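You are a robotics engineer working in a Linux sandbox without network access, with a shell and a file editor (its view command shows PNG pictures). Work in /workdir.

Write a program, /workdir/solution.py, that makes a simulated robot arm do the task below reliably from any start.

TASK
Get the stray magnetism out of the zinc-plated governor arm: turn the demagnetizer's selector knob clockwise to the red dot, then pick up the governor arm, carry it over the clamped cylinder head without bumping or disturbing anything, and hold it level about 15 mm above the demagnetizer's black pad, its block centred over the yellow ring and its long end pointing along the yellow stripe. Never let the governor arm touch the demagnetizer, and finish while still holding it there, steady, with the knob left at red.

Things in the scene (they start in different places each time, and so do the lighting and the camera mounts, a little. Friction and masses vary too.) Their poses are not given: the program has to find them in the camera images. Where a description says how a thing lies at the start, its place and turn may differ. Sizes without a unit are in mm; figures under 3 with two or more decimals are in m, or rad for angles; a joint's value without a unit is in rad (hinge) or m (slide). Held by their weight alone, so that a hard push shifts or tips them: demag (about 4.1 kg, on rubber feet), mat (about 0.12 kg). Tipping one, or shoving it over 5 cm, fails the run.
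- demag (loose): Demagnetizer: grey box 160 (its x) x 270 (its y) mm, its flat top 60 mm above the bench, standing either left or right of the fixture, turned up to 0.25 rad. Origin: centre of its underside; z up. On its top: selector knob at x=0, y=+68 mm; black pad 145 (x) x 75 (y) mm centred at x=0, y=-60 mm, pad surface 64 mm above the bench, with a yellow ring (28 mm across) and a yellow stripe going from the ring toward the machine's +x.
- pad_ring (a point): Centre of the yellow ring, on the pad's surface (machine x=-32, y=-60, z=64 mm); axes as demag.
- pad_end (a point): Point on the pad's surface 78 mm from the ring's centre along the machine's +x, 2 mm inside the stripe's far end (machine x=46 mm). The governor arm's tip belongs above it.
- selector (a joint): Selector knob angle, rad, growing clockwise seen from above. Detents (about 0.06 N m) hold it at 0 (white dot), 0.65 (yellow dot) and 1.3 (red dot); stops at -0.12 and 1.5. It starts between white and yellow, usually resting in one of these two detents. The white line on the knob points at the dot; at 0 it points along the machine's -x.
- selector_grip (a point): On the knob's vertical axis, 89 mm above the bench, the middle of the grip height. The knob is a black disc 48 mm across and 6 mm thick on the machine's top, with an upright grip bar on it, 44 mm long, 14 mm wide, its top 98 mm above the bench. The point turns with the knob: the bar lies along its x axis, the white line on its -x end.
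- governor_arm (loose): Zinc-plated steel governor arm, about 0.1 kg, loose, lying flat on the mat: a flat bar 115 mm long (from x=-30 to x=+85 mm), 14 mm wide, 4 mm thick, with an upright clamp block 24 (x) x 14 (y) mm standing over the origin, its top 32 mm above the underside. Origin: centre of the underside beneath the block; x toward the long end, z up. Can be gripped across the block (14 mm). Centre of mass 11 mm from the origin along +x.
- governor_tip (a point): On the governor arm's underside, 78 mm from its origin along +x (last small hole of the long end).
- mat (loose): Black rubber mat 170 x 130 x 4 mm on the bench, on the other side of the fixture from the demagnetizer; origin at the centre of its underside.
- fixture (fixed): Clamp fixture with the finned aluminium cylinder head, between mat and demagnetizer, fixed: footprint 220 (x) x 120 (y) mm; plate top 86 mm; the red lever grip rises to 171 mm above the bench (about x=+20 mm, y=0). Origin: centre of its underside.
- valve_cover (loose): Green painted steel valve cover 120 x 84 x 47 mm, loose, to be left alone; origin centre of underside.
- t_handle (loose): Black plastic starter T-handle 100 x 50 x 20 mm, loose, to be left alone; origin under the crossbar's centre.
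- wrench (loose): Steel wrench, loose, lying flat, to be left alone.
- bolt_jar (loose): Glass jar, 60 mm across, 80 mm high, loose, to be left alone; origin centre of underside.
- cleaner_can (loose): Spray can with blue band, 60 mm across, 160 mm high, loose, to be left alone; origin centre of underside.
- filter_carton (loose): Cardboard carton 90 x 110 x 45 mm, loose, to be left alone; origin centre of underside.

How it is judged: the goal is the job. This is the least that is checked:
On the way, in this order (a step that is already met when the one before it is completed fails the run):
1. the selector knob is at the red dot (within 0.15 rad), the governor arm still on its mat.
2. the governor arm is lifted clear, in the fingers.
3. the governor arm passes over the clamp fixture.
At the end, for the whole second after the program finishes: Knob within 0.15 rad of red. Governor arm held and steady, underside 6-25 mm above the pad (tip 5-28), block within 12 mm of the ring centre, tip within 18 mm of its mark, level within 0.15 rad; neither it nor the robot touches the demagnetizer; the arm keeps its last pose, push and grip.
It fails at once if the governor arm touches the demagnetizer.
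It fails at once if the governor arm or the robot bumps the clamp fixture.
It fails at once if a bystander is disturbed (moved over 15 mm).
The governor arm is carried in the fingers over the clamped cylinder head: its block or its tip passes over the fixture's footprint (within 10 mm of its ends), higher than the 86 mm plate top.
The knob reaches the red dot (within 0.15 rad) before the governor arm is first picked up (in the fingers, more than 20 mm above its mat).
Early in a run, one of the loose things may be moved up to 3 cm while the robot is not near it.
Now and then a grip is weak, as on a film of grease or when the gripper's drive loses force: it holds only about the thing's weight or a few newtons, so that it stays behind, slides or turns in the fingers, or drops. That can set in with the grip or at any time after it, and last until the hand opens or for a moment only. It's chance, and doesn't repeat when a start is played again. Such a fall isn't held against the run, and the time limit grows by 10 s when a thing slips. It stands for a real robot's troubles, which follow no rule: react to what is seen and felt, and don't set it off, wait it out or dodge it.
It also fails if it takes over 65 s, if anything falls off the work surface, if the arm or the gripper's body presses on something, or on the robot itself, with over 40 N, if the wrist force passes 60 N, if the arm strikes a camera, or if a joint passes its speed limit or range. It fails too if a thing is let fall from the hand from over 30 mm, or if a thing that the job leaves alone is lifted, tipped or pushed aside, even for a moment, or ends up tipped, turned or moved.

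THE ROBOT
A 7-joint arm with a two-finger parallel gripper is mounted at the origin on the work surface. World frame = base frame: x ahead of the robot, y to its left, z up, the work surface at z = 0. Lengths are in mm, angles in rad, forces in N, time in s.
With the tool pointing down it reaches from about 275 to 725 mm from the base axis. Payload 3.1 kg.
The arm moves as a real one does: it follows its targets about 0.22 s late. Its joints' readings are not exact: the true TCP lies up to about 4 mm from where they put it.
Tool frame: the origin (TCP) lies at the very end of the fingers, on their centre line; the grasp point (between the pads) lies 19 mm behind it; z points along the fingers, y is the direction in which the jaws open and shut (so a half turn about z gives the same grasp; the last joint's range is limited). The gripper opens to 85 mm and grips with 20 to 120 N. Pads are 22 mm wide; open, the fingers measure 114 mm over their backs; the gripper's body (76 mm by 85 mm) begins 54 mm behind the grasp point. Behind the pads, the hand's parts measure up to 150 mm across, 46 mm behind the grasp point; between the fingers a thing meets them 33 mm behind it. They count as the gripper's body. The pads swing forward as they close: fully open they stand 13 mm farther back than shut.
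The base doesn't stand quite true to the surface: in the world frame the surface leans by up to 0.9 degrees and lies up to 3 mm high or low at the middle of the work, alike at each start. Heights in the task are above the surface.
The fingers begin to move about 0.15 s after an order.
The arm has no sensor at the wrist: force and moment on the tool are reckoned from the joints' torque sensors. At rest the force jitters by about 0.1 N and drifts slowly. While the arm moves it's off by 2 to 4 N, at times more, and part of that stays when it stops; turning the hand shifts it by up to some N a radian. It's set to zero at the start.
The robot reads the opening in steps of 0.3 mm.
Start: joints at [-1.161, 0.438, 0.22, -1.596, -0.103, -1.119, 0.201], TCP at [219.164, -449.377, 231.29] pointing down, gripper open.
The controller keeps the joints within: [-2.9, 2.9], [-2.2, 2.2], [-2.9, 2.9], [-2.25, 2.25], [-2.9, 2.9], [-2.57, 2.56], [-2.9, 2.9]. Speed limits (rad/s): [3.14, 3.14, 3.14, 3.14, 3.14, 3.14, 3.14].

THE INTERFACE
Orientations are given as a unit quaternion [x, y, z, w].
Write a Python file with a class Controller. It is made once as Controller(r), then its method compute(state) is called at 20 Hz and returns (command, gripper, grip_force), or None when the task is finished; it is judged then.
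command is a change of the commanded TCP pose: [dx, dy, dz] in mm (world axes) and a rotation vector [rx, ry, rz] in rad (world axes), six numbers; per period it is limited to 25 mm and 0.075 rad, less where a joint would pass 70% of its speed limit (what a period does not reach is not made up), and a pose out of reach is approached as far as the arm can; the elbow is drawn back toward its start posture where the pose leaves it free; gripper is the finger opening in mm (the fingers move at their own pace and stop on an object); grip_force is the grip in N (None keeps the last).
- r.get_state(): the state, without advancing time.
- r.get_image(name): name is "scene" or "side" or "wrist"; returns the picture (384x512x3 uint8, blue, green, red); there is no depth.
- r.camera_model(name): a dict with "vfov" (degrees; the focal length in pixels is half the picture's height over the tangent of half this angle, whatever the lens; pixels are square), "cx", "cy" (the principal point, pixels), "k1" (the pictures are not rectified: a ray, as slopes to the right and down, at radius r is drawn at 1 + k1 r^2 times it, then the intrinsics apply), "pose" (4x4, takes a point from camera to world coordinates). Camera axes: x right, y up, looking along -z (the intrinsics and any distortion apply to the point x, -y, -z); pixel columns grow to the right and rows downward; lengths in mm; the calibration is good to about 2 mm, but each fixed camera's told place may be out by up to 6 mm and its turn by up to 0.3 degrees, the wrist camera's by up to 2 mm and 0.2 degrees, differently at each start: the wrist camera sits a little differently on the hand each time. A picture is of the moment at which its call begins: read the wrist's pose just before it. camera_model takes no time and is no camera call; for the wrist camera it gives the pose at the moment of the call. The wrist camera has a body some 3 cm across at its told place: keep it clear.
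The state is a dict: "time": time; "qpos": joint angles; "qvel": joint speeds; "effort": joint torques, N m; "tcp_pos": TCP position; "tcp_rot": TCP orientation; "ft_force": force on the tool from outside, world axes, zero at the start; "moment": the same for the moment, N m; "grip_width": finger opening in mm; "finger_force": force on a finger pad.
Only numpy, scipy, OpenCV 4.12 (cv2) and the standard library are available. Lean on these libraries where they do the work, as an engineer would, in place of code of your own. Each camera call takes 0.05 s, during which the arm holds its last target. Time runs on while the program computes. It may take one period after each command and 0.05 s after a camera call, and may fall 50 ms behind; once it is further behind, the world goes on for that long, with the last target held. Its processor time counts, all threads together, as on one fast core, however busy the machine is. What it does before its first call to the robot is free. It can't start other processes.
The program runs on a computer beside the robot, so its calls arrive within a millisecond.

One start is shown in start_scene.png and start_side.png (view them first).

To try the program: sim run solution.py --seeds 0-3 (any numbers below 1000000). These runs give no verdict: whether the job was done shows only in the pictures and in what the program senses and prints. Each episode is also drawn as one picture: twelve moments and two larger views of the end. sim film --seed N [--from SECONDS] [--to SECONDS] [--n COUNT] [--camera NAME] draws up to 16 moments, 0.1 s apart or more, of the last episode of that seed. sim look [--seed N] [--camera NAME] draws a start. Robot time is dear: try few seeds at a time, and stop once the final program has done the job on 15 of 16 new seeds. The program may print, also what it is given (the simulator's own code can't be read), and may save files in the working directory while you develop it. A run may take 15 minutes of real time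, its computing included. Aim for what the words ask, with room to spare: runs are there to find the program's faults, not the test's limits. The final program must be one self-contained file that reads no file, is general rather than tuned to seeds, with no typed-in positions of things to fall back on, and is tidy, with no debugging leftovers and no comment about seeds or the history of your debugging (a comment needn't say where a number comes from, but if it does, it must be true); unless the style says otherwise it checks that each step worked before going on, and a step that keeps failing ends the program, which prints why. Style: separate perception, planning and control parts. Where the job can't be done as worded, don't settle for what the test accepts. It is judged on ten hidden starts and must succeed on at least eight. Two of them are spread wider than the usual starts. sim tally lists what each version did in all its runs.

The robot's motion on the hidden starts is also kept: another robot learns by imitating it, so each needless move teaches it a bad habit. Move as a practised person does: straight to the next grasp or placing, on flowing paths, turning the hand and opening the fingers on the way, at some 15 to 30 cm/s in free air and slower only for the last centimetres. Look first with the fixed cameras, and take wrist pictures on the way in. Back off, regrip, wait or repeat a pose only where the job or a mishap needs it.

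View /workdir/start_scene.png

View /workdir/start_side.png

```bash
cd /workdir; ls -la; sim --help; sim run --help; sim look --help; sim film --help; nproc; python3 -c "import cv2,scipy,numpy;print(cv2.__version__,scipy.__version__,numpy.__version__)"
```

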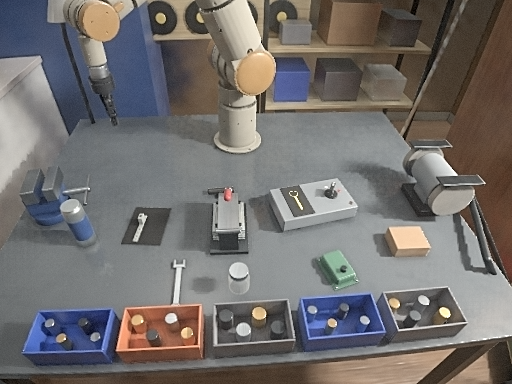

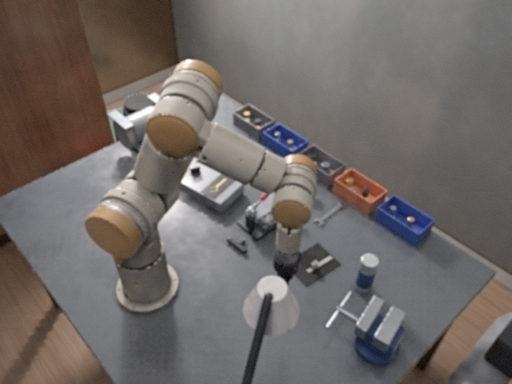

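```text
total 564
drwxr-xr-x  3 agent agent   4096 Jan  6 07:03 .
drwxr-xr-x 23 root  root    4096 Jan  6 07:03 ..
drwxr-xr-x  2 agent agent   4096 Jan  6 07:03 pics
-rw-r--r--  1 agent agent 306221 Jan  1  1970 start_scene.png
-rw-r--r--  1 agent agent 255509 Jan  1  1970 start_side.png
usage: sim [-h] {run,look,film,tally} ...

positional arguments:
  {run,look,film,tally}

options:
  -h, --help            show this help message and exit
usage: sim run [-h] [--seeds SEEDS] [--film] program

positional arguments:
  program

options:
  -h, --help     show this help message and exit
  --seeds SEEDS
  --film
usage: sim look [-h] [--seed SEED] [--camera CAMERA]

options:
  -h, --help       show this help message and exit
  --seed SEED
  --camera CAMERA
usage: sim film [-h] [--seed SEED] [--from START] [--to STOP] [--n N]
                [--camera CAMERA]

options:
  -h, --help       show this help message and exit
  --seed SEED
  --from START
  --to STOP
  --n N
  --camera CAMERA
4
4.12.0 1.16.1 2.3.5
```

```bash
cd /workdir; mkdir -p d; cat > grab.py <<'E'
import numpy as np, cv2, pickle, time, os
class Controller:
    def __init__(s,r):
        s.r=r
    def compute(s,st):
        r=s.r
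        out={'st':st}
        for n in ['scene','side','wrist']:
            out[n+'_m']=r.camera_model(n); out[n]=r.get_image(n)
        k=len([f for f in os.listdir('/workdir/d') if f.startswith('s')])
        pickle.dump(out,open('/workdir/d/s%02d.pkl'%k,'wb'))
        np.set_printoptions(precision=3,suppress=True)
        print(k)
        if k<2:
            print(st)
            for n in ['scene','side','wrist']: print(n,out[n+'_m'])
        return None
E
time sim run grab.py --seeds 0-1; ls d pics; sim look --seed 2
```

```text
seed 0: ran (1.45 s)
  peaks (forces smoothed over 0.04 s; joint_speed as a share of its limit): {'wrist_N': 0.25, 'joint_speed': 0.0}
  printed:
    0
    {'time': 0.0, 'qpos': array([-1.161,  0.438,  0.221, -1.602, -0.102, -1.119,  0.201]), 'qvel': array([-0.006, -0.002, -0.005,  0.   ,  0.   ,  0.003,  0.   ]), 'effort': array([  0.026, -88.208,  -3.211,  20.939,  -1.813,  -0.104,   0.031]), 'tcp_pos': array([ 218.334, -446.466,  229.395]), 'tcp_rot': array([ 0.848, -0.53 , -0.003, -0.002]), 'ft_force': array([0., 0., 0.]), 'moment': array([-0.003, -0.002, -0.005]), 'finger_force': 0.0, 'grip_width': 85.26}
    scene {'vfov': 61.46669293259607, 'cx': 253.54164042154983, 'cy': 201.45726921461355, 'k1': -0.07475593829316983, 'pose': array([[   0.08 ,   -0.694,    0.716, 1290.312],
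           [   0.997,    0.053,   -0.06 ,  -50.353],
           [   0.004,    0.718,    0.696,  830.647],
           [   0.   ,    0.   ,    0.   ,    1.   ]])}
    side {'vfov': 44.77414753389119, 'cx': 254.0605223232028, 'cy': 193.40275218902283, 'k1': 0.03651582582325716, 'pose': array([[   0.729,    0.491,   -0.478, -381.138],
           [  -0.685,    0.51 ,   -0.521, -963.649],
           [  -0.012,    0.707,    0.707, 1409.512],
           [   0.   ,    0.   ,    0.   ,    1.   ]])}
    wrist {'vfov': 67.06382686665721, 'cx': 251.30631128423795, 'cy': 191.37785294376786, 'k1': -0.05587389761566485, 'pose': array([[  -0.899,    0.414,    0.146,  256.73 ],
           [  -0.439,   -0.848,   -0.298, -524.112],
           [   0.   ,   -0.332,    0.943,  373.092],
           [   0.   ,    0.   ,    0.   ,    1.   ]])}
seed 1: ran (1.45 s)
  peaks (forces smoothed over 0.04 s; joint_speed as a share of its limit): {'wrist_N': 0.25, 'joint_speed': 0.0}
  printed:
    1
    {'time': 0.0, 'qpos': array([-1.161,  0.438,  0.221, -1.602, -0.102, -1.119,  0.201]), 'qvel': array([-0.006, -0.001, -0.   ,  0.002,  0.001,  0.001,  0.001]), 'effort': array([  0.031, -88.174,  -3.195,  20.979,  -1.783,  -0.091,   0.03 ]), 'tcp_pos': array([ 218.337, -446.469,  229.372]), 'tcp_rot': array([ 0.848, -0.53 , -0.002, -0.002]), 'ft_force': array([0., 0., 0.]), 'moment': array([ 0.005, -0.011,  0.003]), 'finger_force': 0.0, 'grip_width': 85.26}
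    scene {'vfov': 61.46669293259607, 'cx': 253.54164042154983, 'cy': 201.45726921461355, 'k1': -0.07475593829316983, 'pose': array([[   0.073,   -0.718,    0.692, 1274.464],
           [   0.997,    0.064,   -0.039,  -29.603],
           [  -0.016,    0.693,    0.721,  831.091],
           [   0.   ,    0.   ,    0.   ,    1.   ]])}
    side {'vfov': 44.77414753389119, 'cx': 254.0605223232028, 'cy': 193.40275218902283, 'k1': 0.03651582582325716, 'pose': array([[   0.746,    0.474,   -0.468, -364.676],
           [  -0.666,    0.524,   -0.53 , -966.226],
           [  -0.006,    0.707,    0.707, 1405.277],
           [   0.   ,    0.   ,    0.   ,    1.   ]])}
    wrist {'vfov': 67.06382686665721, 'cx': 251.30631128423795, 'cy': 191.37785294376786, 'k1': -0.05587389761566485, 'pose': array([[  -0.899,    0.414,    0.146,  256.727],
           [  -0.439,   -0.848,   -0.298, -524.113],
           [   0.   ,   -0.332,    0.943,  373.093],
           [   0.   ,    0.   ,    0.   ,    1.   ]])}
2 run
d:
s00.pkl
s01.pkl

pics:
picture: /workdir/pics/look_1.png

real	0m3.150s
user	0m0.032s
sys	0m0.004s
```

```bash
cd /workdir; time sim run grab.py --seeds 2-15 | grep -c ran; cat > mont.py <<'E'
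import pickle,cv2,numpy as np,glob
fs=sorted(glob.glob('d/s*.pkl'))
D=[pickle.load(open(f,'rb')) for f in fs]
for n in ['scene','side']:
    ims=[d[n] for d in D[:16]]
    cv2.imwrite(f'pics/m_{n}.png',np.vstack([np.hstack(ims[i*4:i*4+4]) for i in range(4)]))
cv2.imwrite('pics/w.png',np.hstack([D[0]['wrist'],D[1]['wrist']]))
E
python3 mont.py; sim tally
```

View /workdir/pics/m_scene.png

View /workdir/pics/m_side.png

View /workdir/pics/w.png

```text
14
version 1, grab.py: 16 runs, on seeds 0-15; peak wrist force 0 N, highest fall 0 mm, largest shift of a thing to be left alone 0 mm
The program as it stands hasn't run.

real	0m13.793s
user	0m0.026s
sys	0m0.012s
```

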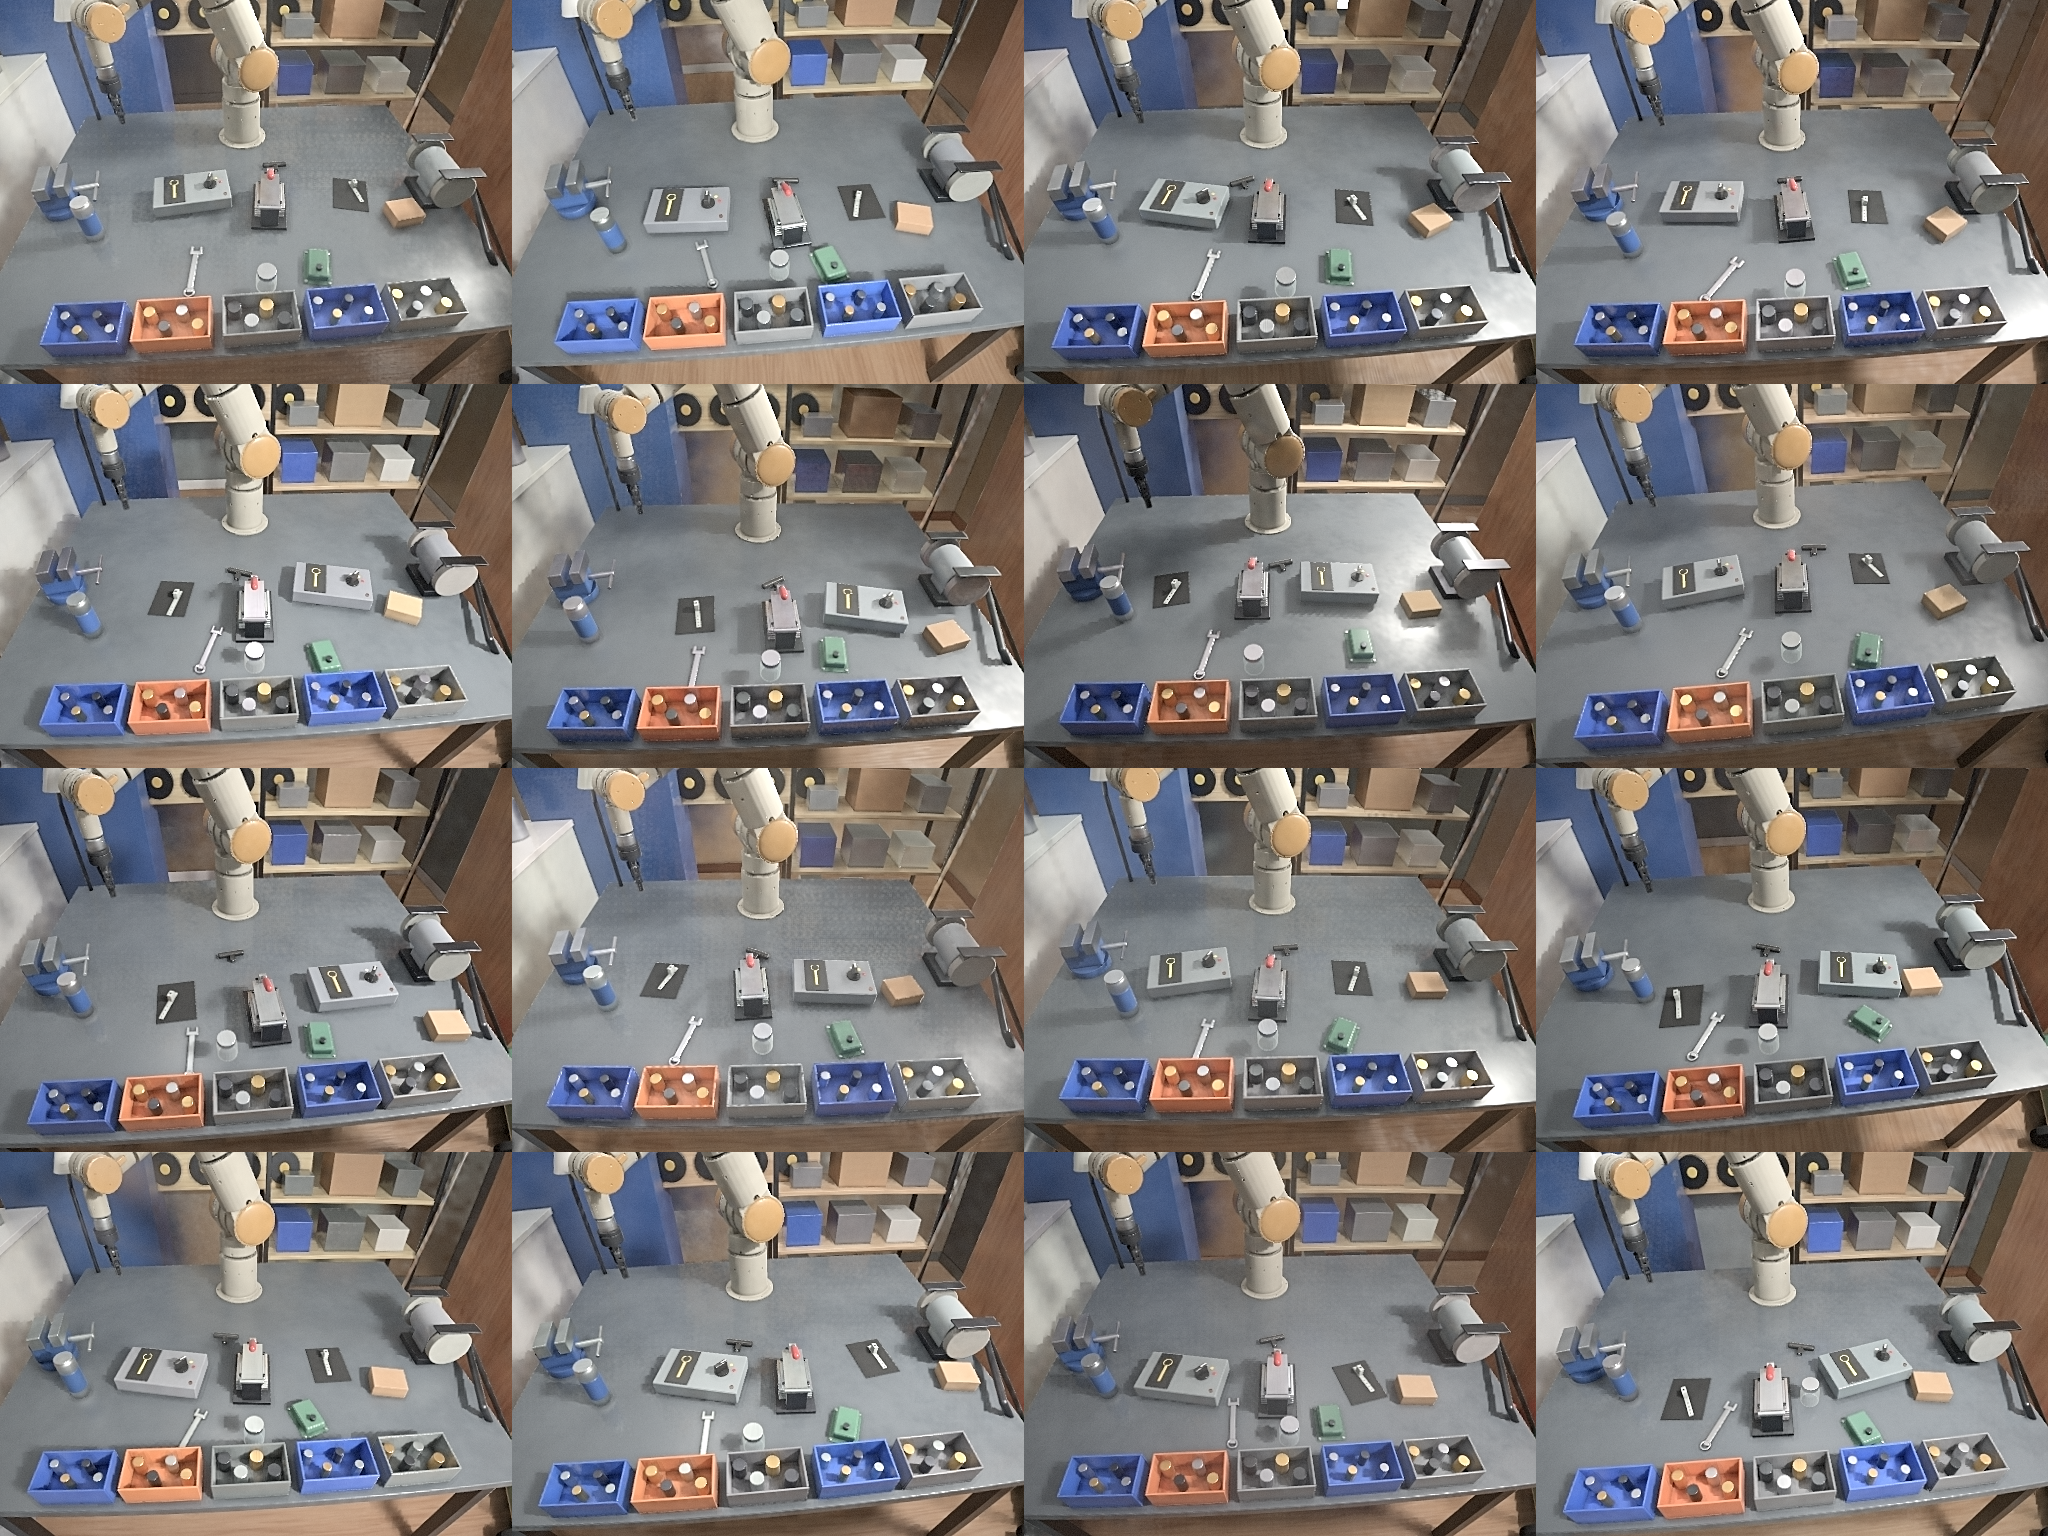

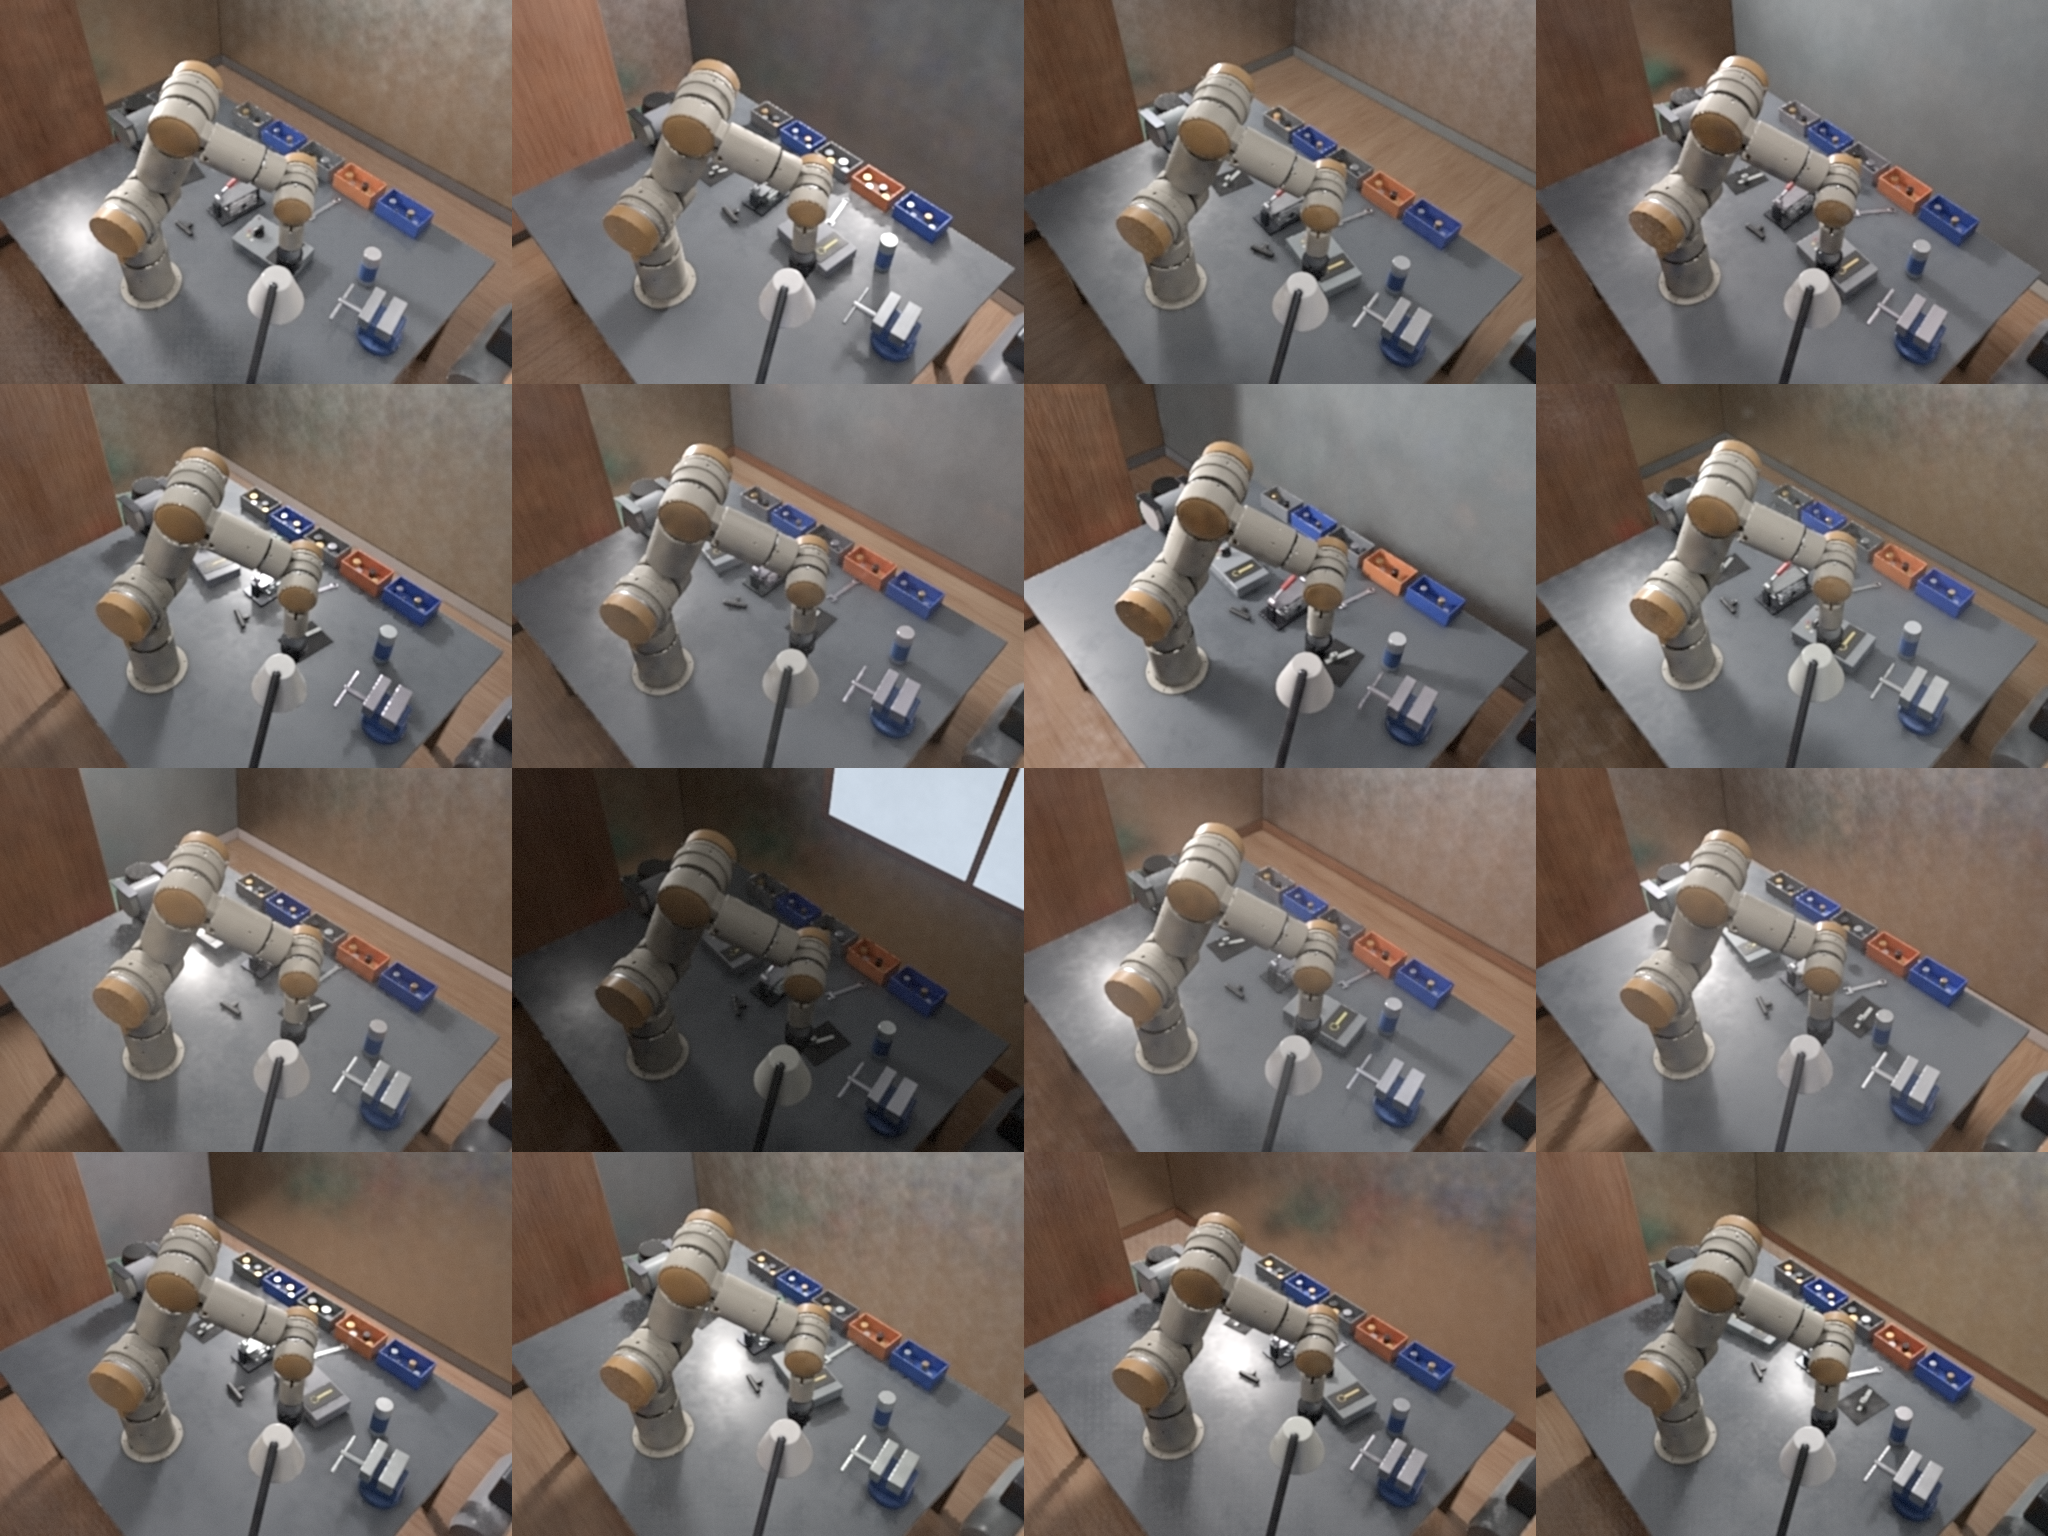

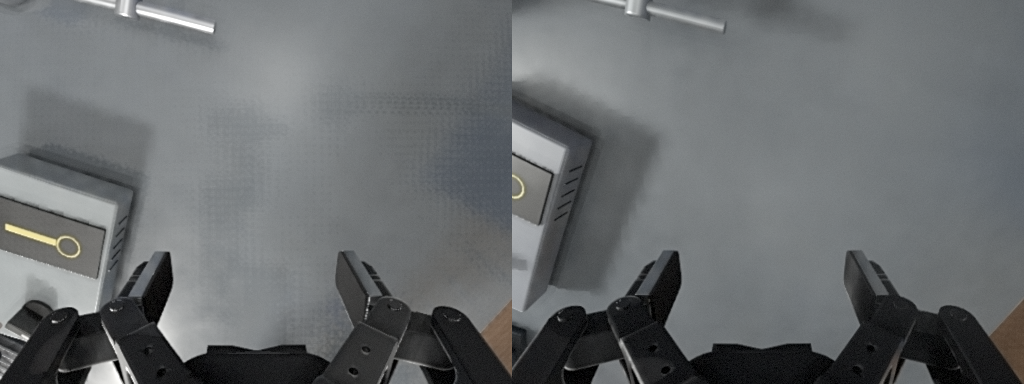

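```bash
cd /workdir; cat > cam.py <<'E'
import numpy as np,cv2,pickle,glob
def proj(m,P):
    T=np.array(m['pose']);p=(P-T[:3,3])@T[:3,:3]
    x=p[...,0]/-p[...,2];y=p[...,1]/p[...,2];k=1+m['k1']*(x*x+y*y);f=192/np.tan(np.radians(m['vfov'])/2)
    return np.stack([m['cx']+f*k*x,m['cy']+f*k*y],-1)
def top(im,m,z,x0,x1,y0,y1,res):
    X,Y=np.meshgrid(np.arange(x0,x1,res),np.arange(y0,y1,res),indexing='ij')
    uv=proj(m,np.stack([X,Y,np.full_like(X,z)],-1).astype(float)).astype(np.float32)
    return cv2.remap(im,uv[...,0],uv[...,1],cv2.INTER_CUBIC)
D=[pickle.load(open(f,'rb')) for f in sorted(glob.glob('d/s*.pkl'))]
E
python3 -c "
from cam import *
ims=[top(d['scene'],d['scene_m'],30,250,750,-550,550,1.1) for d in D[:8]]
cv2.imwrite('pics/t.png',np.vstack([np.hstack(ims[i*2:i*2+2]) for i in range(4)]))
ims=[cv2.resize(d['scene'][150:270,120:440],None,fx=3,fy=3,interpolation=cv2.INTER_CUBIC) for d in D[8:16]]
cv2.imwrite('pics/t2.png',np.vstack([np.hstack(ims[i*2:i*2+2]) for i in range(4)]))
"
```

View /workdir/pics/t.png

View /workdir/pics/t2.png

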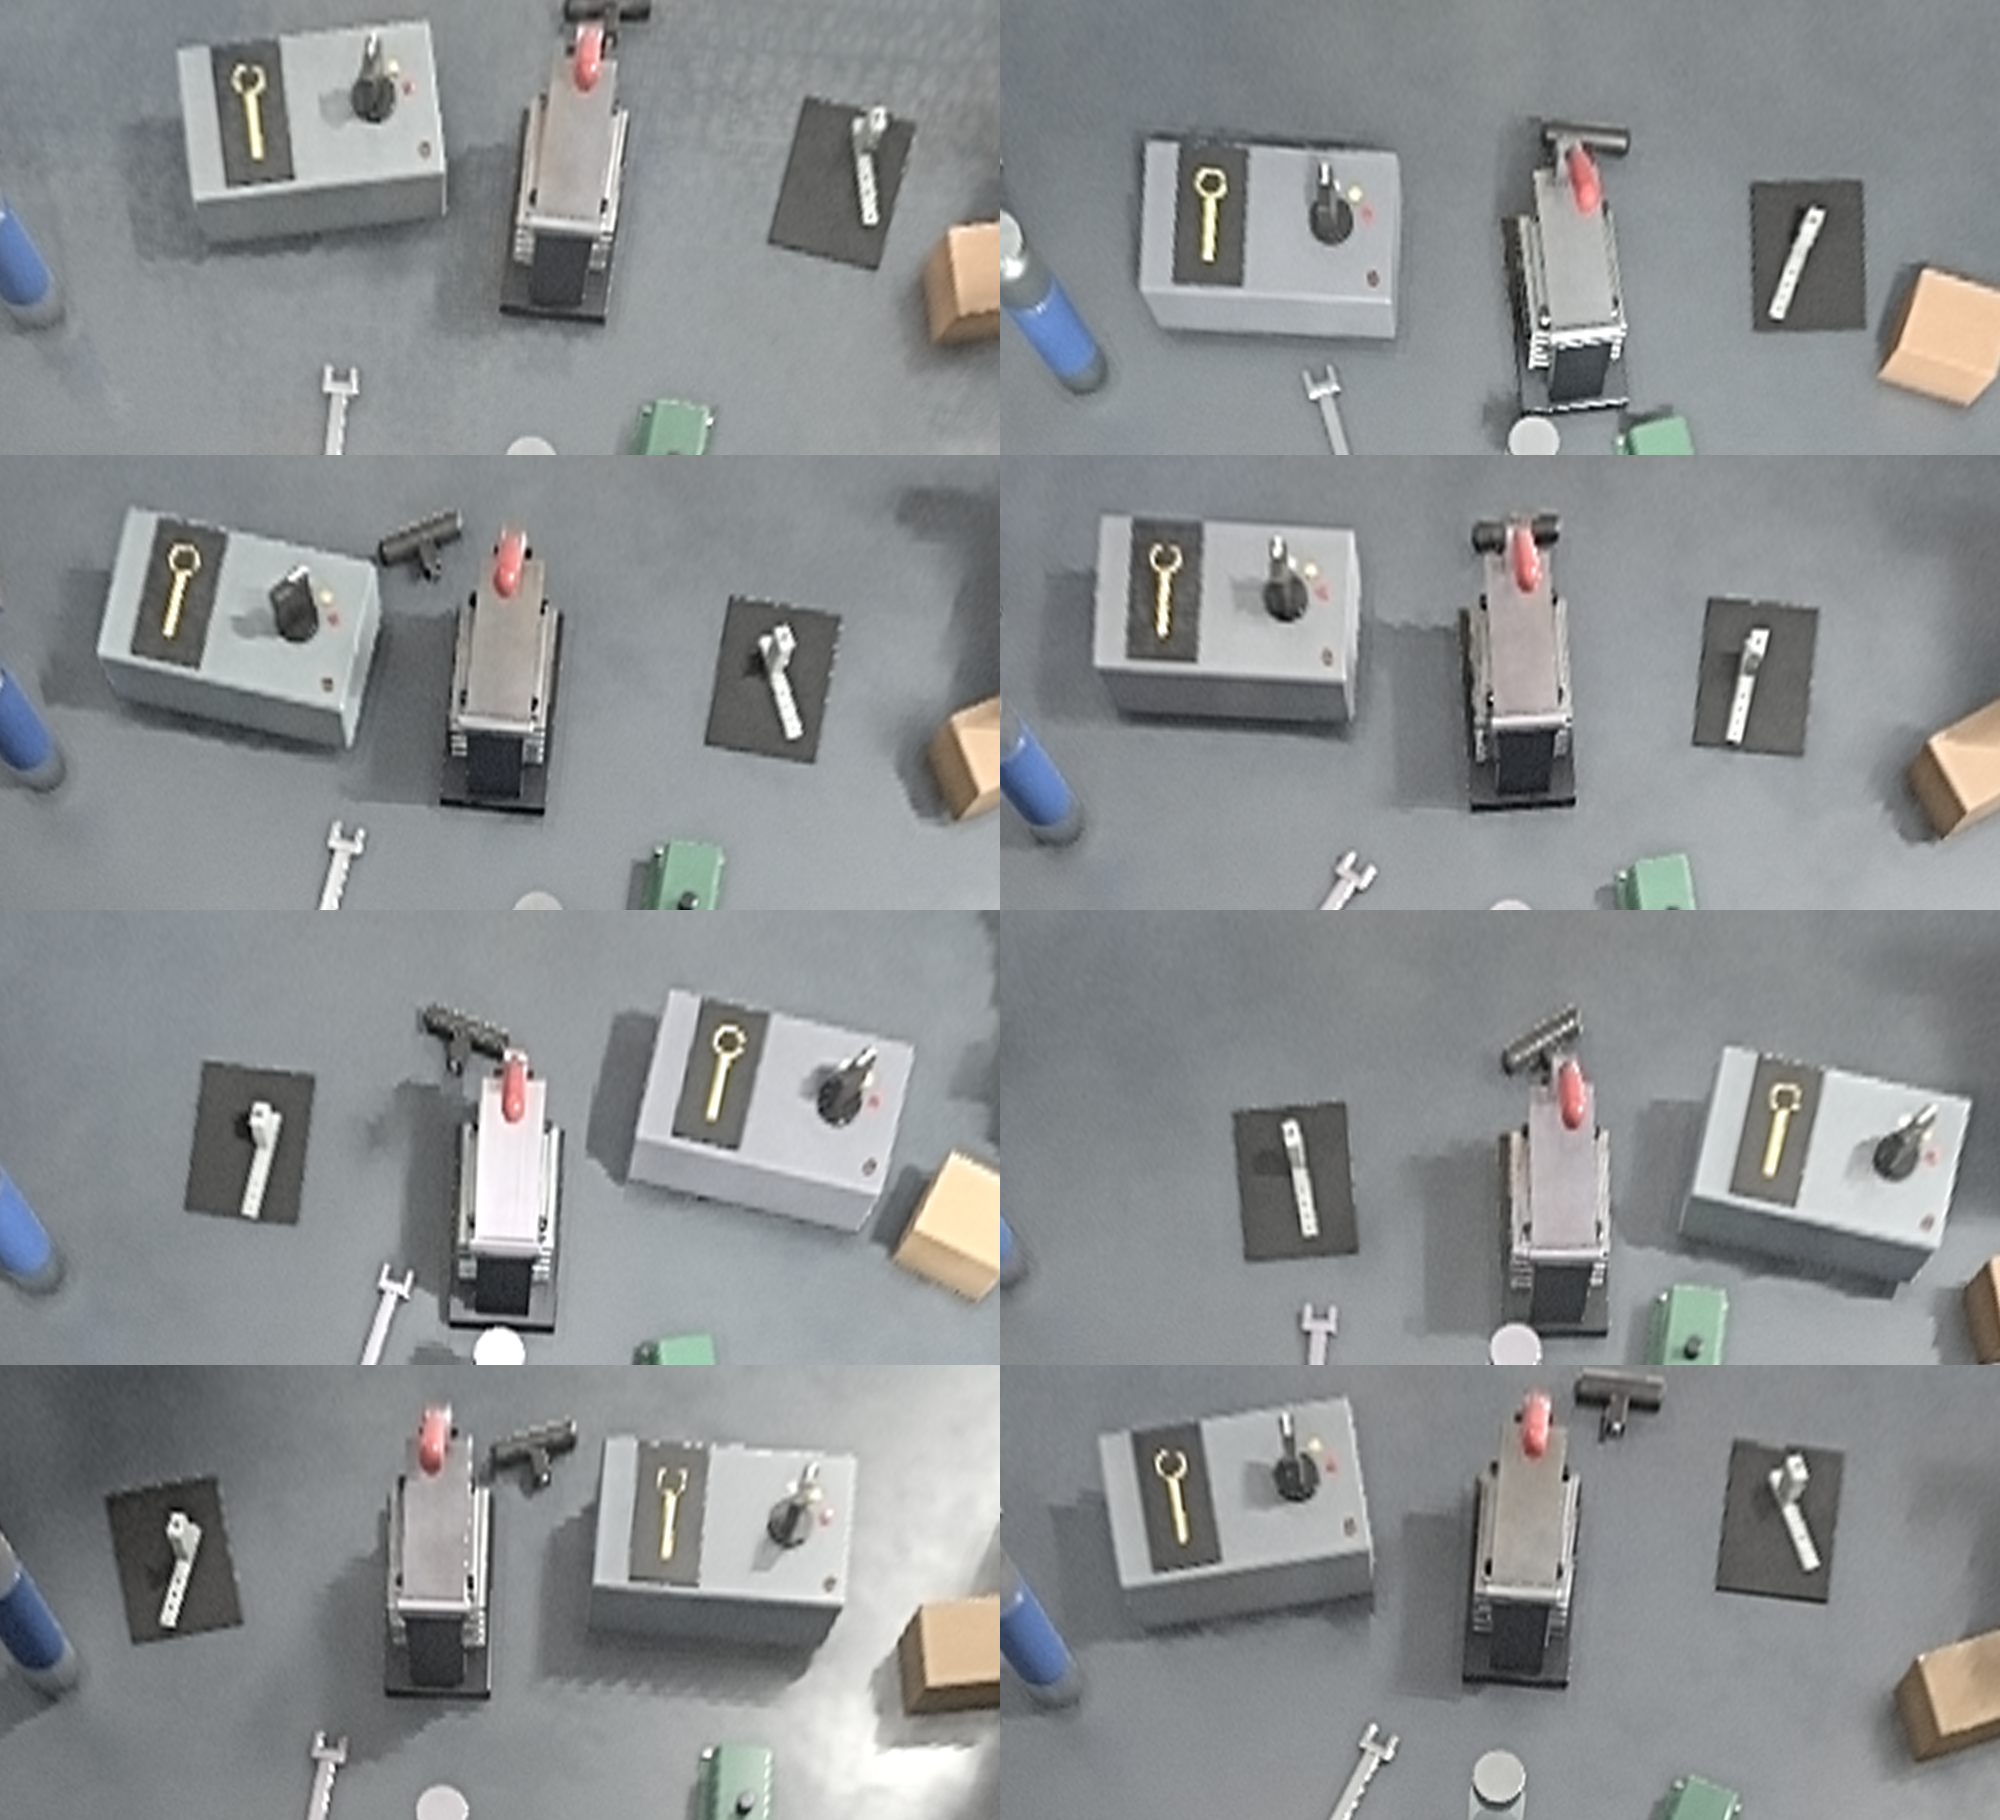

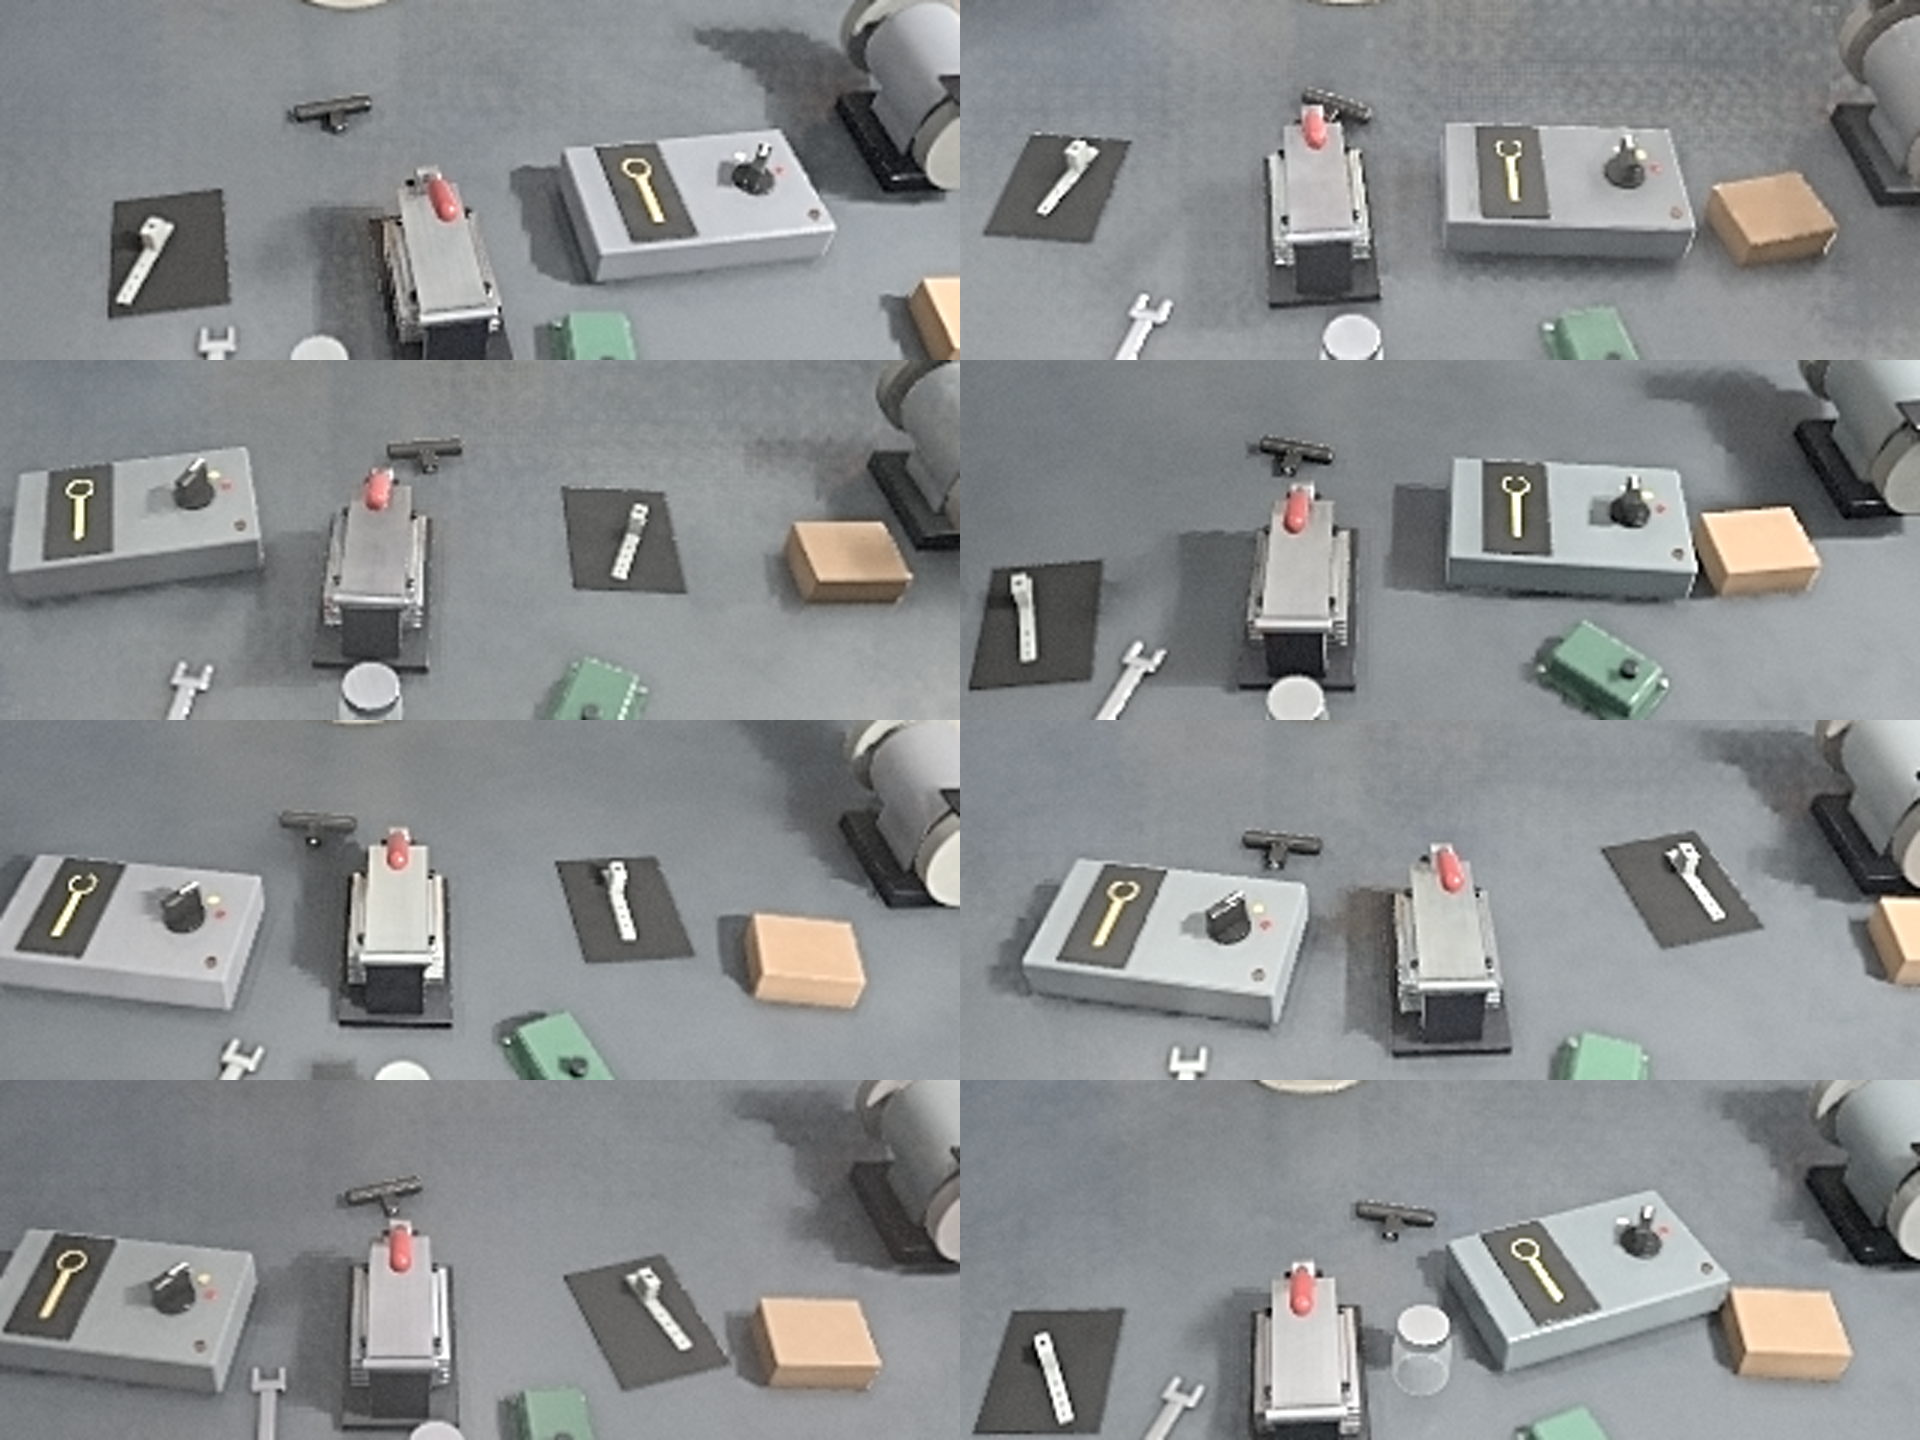

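```bash
cd /workdir; cat > explore.py <<'E'
import numpy as np, cv2, pickle, os
from scipy.spatial.transform import Rotation as R
exec(open('/workdir/cam.py').read().split('D=[')[0])
def coarse(im,m):
    t=top(im,m,64,250,720,-520,520,2.).astype(float)
    yel=np.minimum(t[...,1],t[...,2])-t[...,0]
    g=t.mean(2)
    dark=cv2.erode(g,np.ones((11,11)))
    k=((yel>45)&(np.abs(t[...,2]-t[...,1])<30)&(dark<90)).astype(np.uint8)
    k=cv2.morphologyEx(k,cv2.MORPH_CLOSE,np.ones((5,5)))
    n,l,s,c=cv2.connectedComponentsWithStats(k)
    i=1+np.argmax(s[1:,4]); p=np.argwhere(l==i)*2.+[250,-520]
    c=p.mean(0);v=np.linalg.svd(p-c)[2][0];v*=np.sign(v[0]);a=np.arctan2(v[1],v[0])
    u=(p-c)@v; ring=c+v*(u.max()-80)
    w=np.array([-v[1],v[0]]); knob=ring+32*v+128*w
    t=top(im,m,4,250,720,-520,520,2.).astype(float);g=t.mean(2)
    d=cv2.blur(cv2.erode(g,np.ones((11,11))),(60,70))
    ys=np.arange(-520,520,2.)
    d[:,(ys*np.sign(knob[1])>-180)|(abs(ys)>430)]=255
    i,j=np.unravel_index(np.argmin(d),d.shape)
    return ring,knob,a,np.array([250+2.*i,-520+2.*j])
class Controller:
    def __init__(s,r): s.r=r; s.g=s.run(); s.log=[]; s.pics=[]
    def compute(s,st):
        s.st=st
        try: return next(s.g)
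        except StopIteration:
            k=len([f for f in os.listdir('/workdir/d') if f.startswith('e')])
            pickle.dump((s.log,s.pics),open('/workdir/d/e%02d.pkl'%k,'wb'));return None
    def pic(s,tag,n='wrist'):
        st=s.r.get_state();m=s.r.camera_model(n);s.pics.append((tag,st,m,s.r.get_image(n)))
    def go(s,p,T,w,tag):
        p0=s.c.copy();t0=s.st['time'];p=np.array(p,float);i=0
        while s.st['time']<t0+T+.8:
            i+=1
            if i%8==0: s.pic(tag)
            t=s.r.get_state()['time']
            u=min(1,(t+.05-t0)/T);q=p0+(p-p0)*(3*u*u-2*u**3);d=q-s.c;s.c=q
            s.log.append((t,q,s.st))
            yield [d[0],d[1],d[2],0,0,d[3]],w,None
        s.pic(tag+'_end')
    def run(s):
        s.pic('scene','scene');ring,knob,a,mat=coarse(s.pics[0][3],s.pics[0][2]);print(ring,knob,a,mat)
        M=R.from_quat(s.st['tcp_rot']).as_matrix()
        s.c=np.r_[s.st['tcp_pos'],np.arctan2(M[1,0],M[0,0])]
        yield from s.go([*knob,230,a],2.5,40,'knob')
        yield from s.go([*knob,125,a],1,40,'knobdown')
        yield from s.go([*knob,125,a-1.3],1.2,40,'knobturn')
        yield from s.go([*knob,230,a-1.3],1,40,'knobup')
        yield from s.go([mat[0]-25,mat[1],230,0],2.5,40,'mat')
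        yield from s.go([mat[0]-25,mat[1],60,0],1.3,40,'matdown')
        yield from s.go([mat[0]-25,mat[1],60,0],.1,14,'close')
if __name__=='__main__':
    import glob
    for f in sorted(glob.glob('d/s*.pkl')):
        d=pickle.load(open(f,'rb'));print(coarse(d['scene'],d['scene_m']))
E
python3 explore.py
```

```text
Traceback (most recent call last):
  File "/workdir/explore.py", line 56, in <module>
    d=pickle.load(open(f,'rb'));print(coarse(d['scene'],d['scene_m']))
                                      ~~~~~~^^^^^^^^^^^^^^^^^^^^^^^^^
  File "/workdir/explore.py", line 12, in coarse
    i=1+np.argmax(s[1:,4]); p=np.argwhere(l==i)*2.+[250,-520]
        ~~~~~~~~~^^^^^^^^^
ValueError: attempt to get argmax of an empty sequence
```

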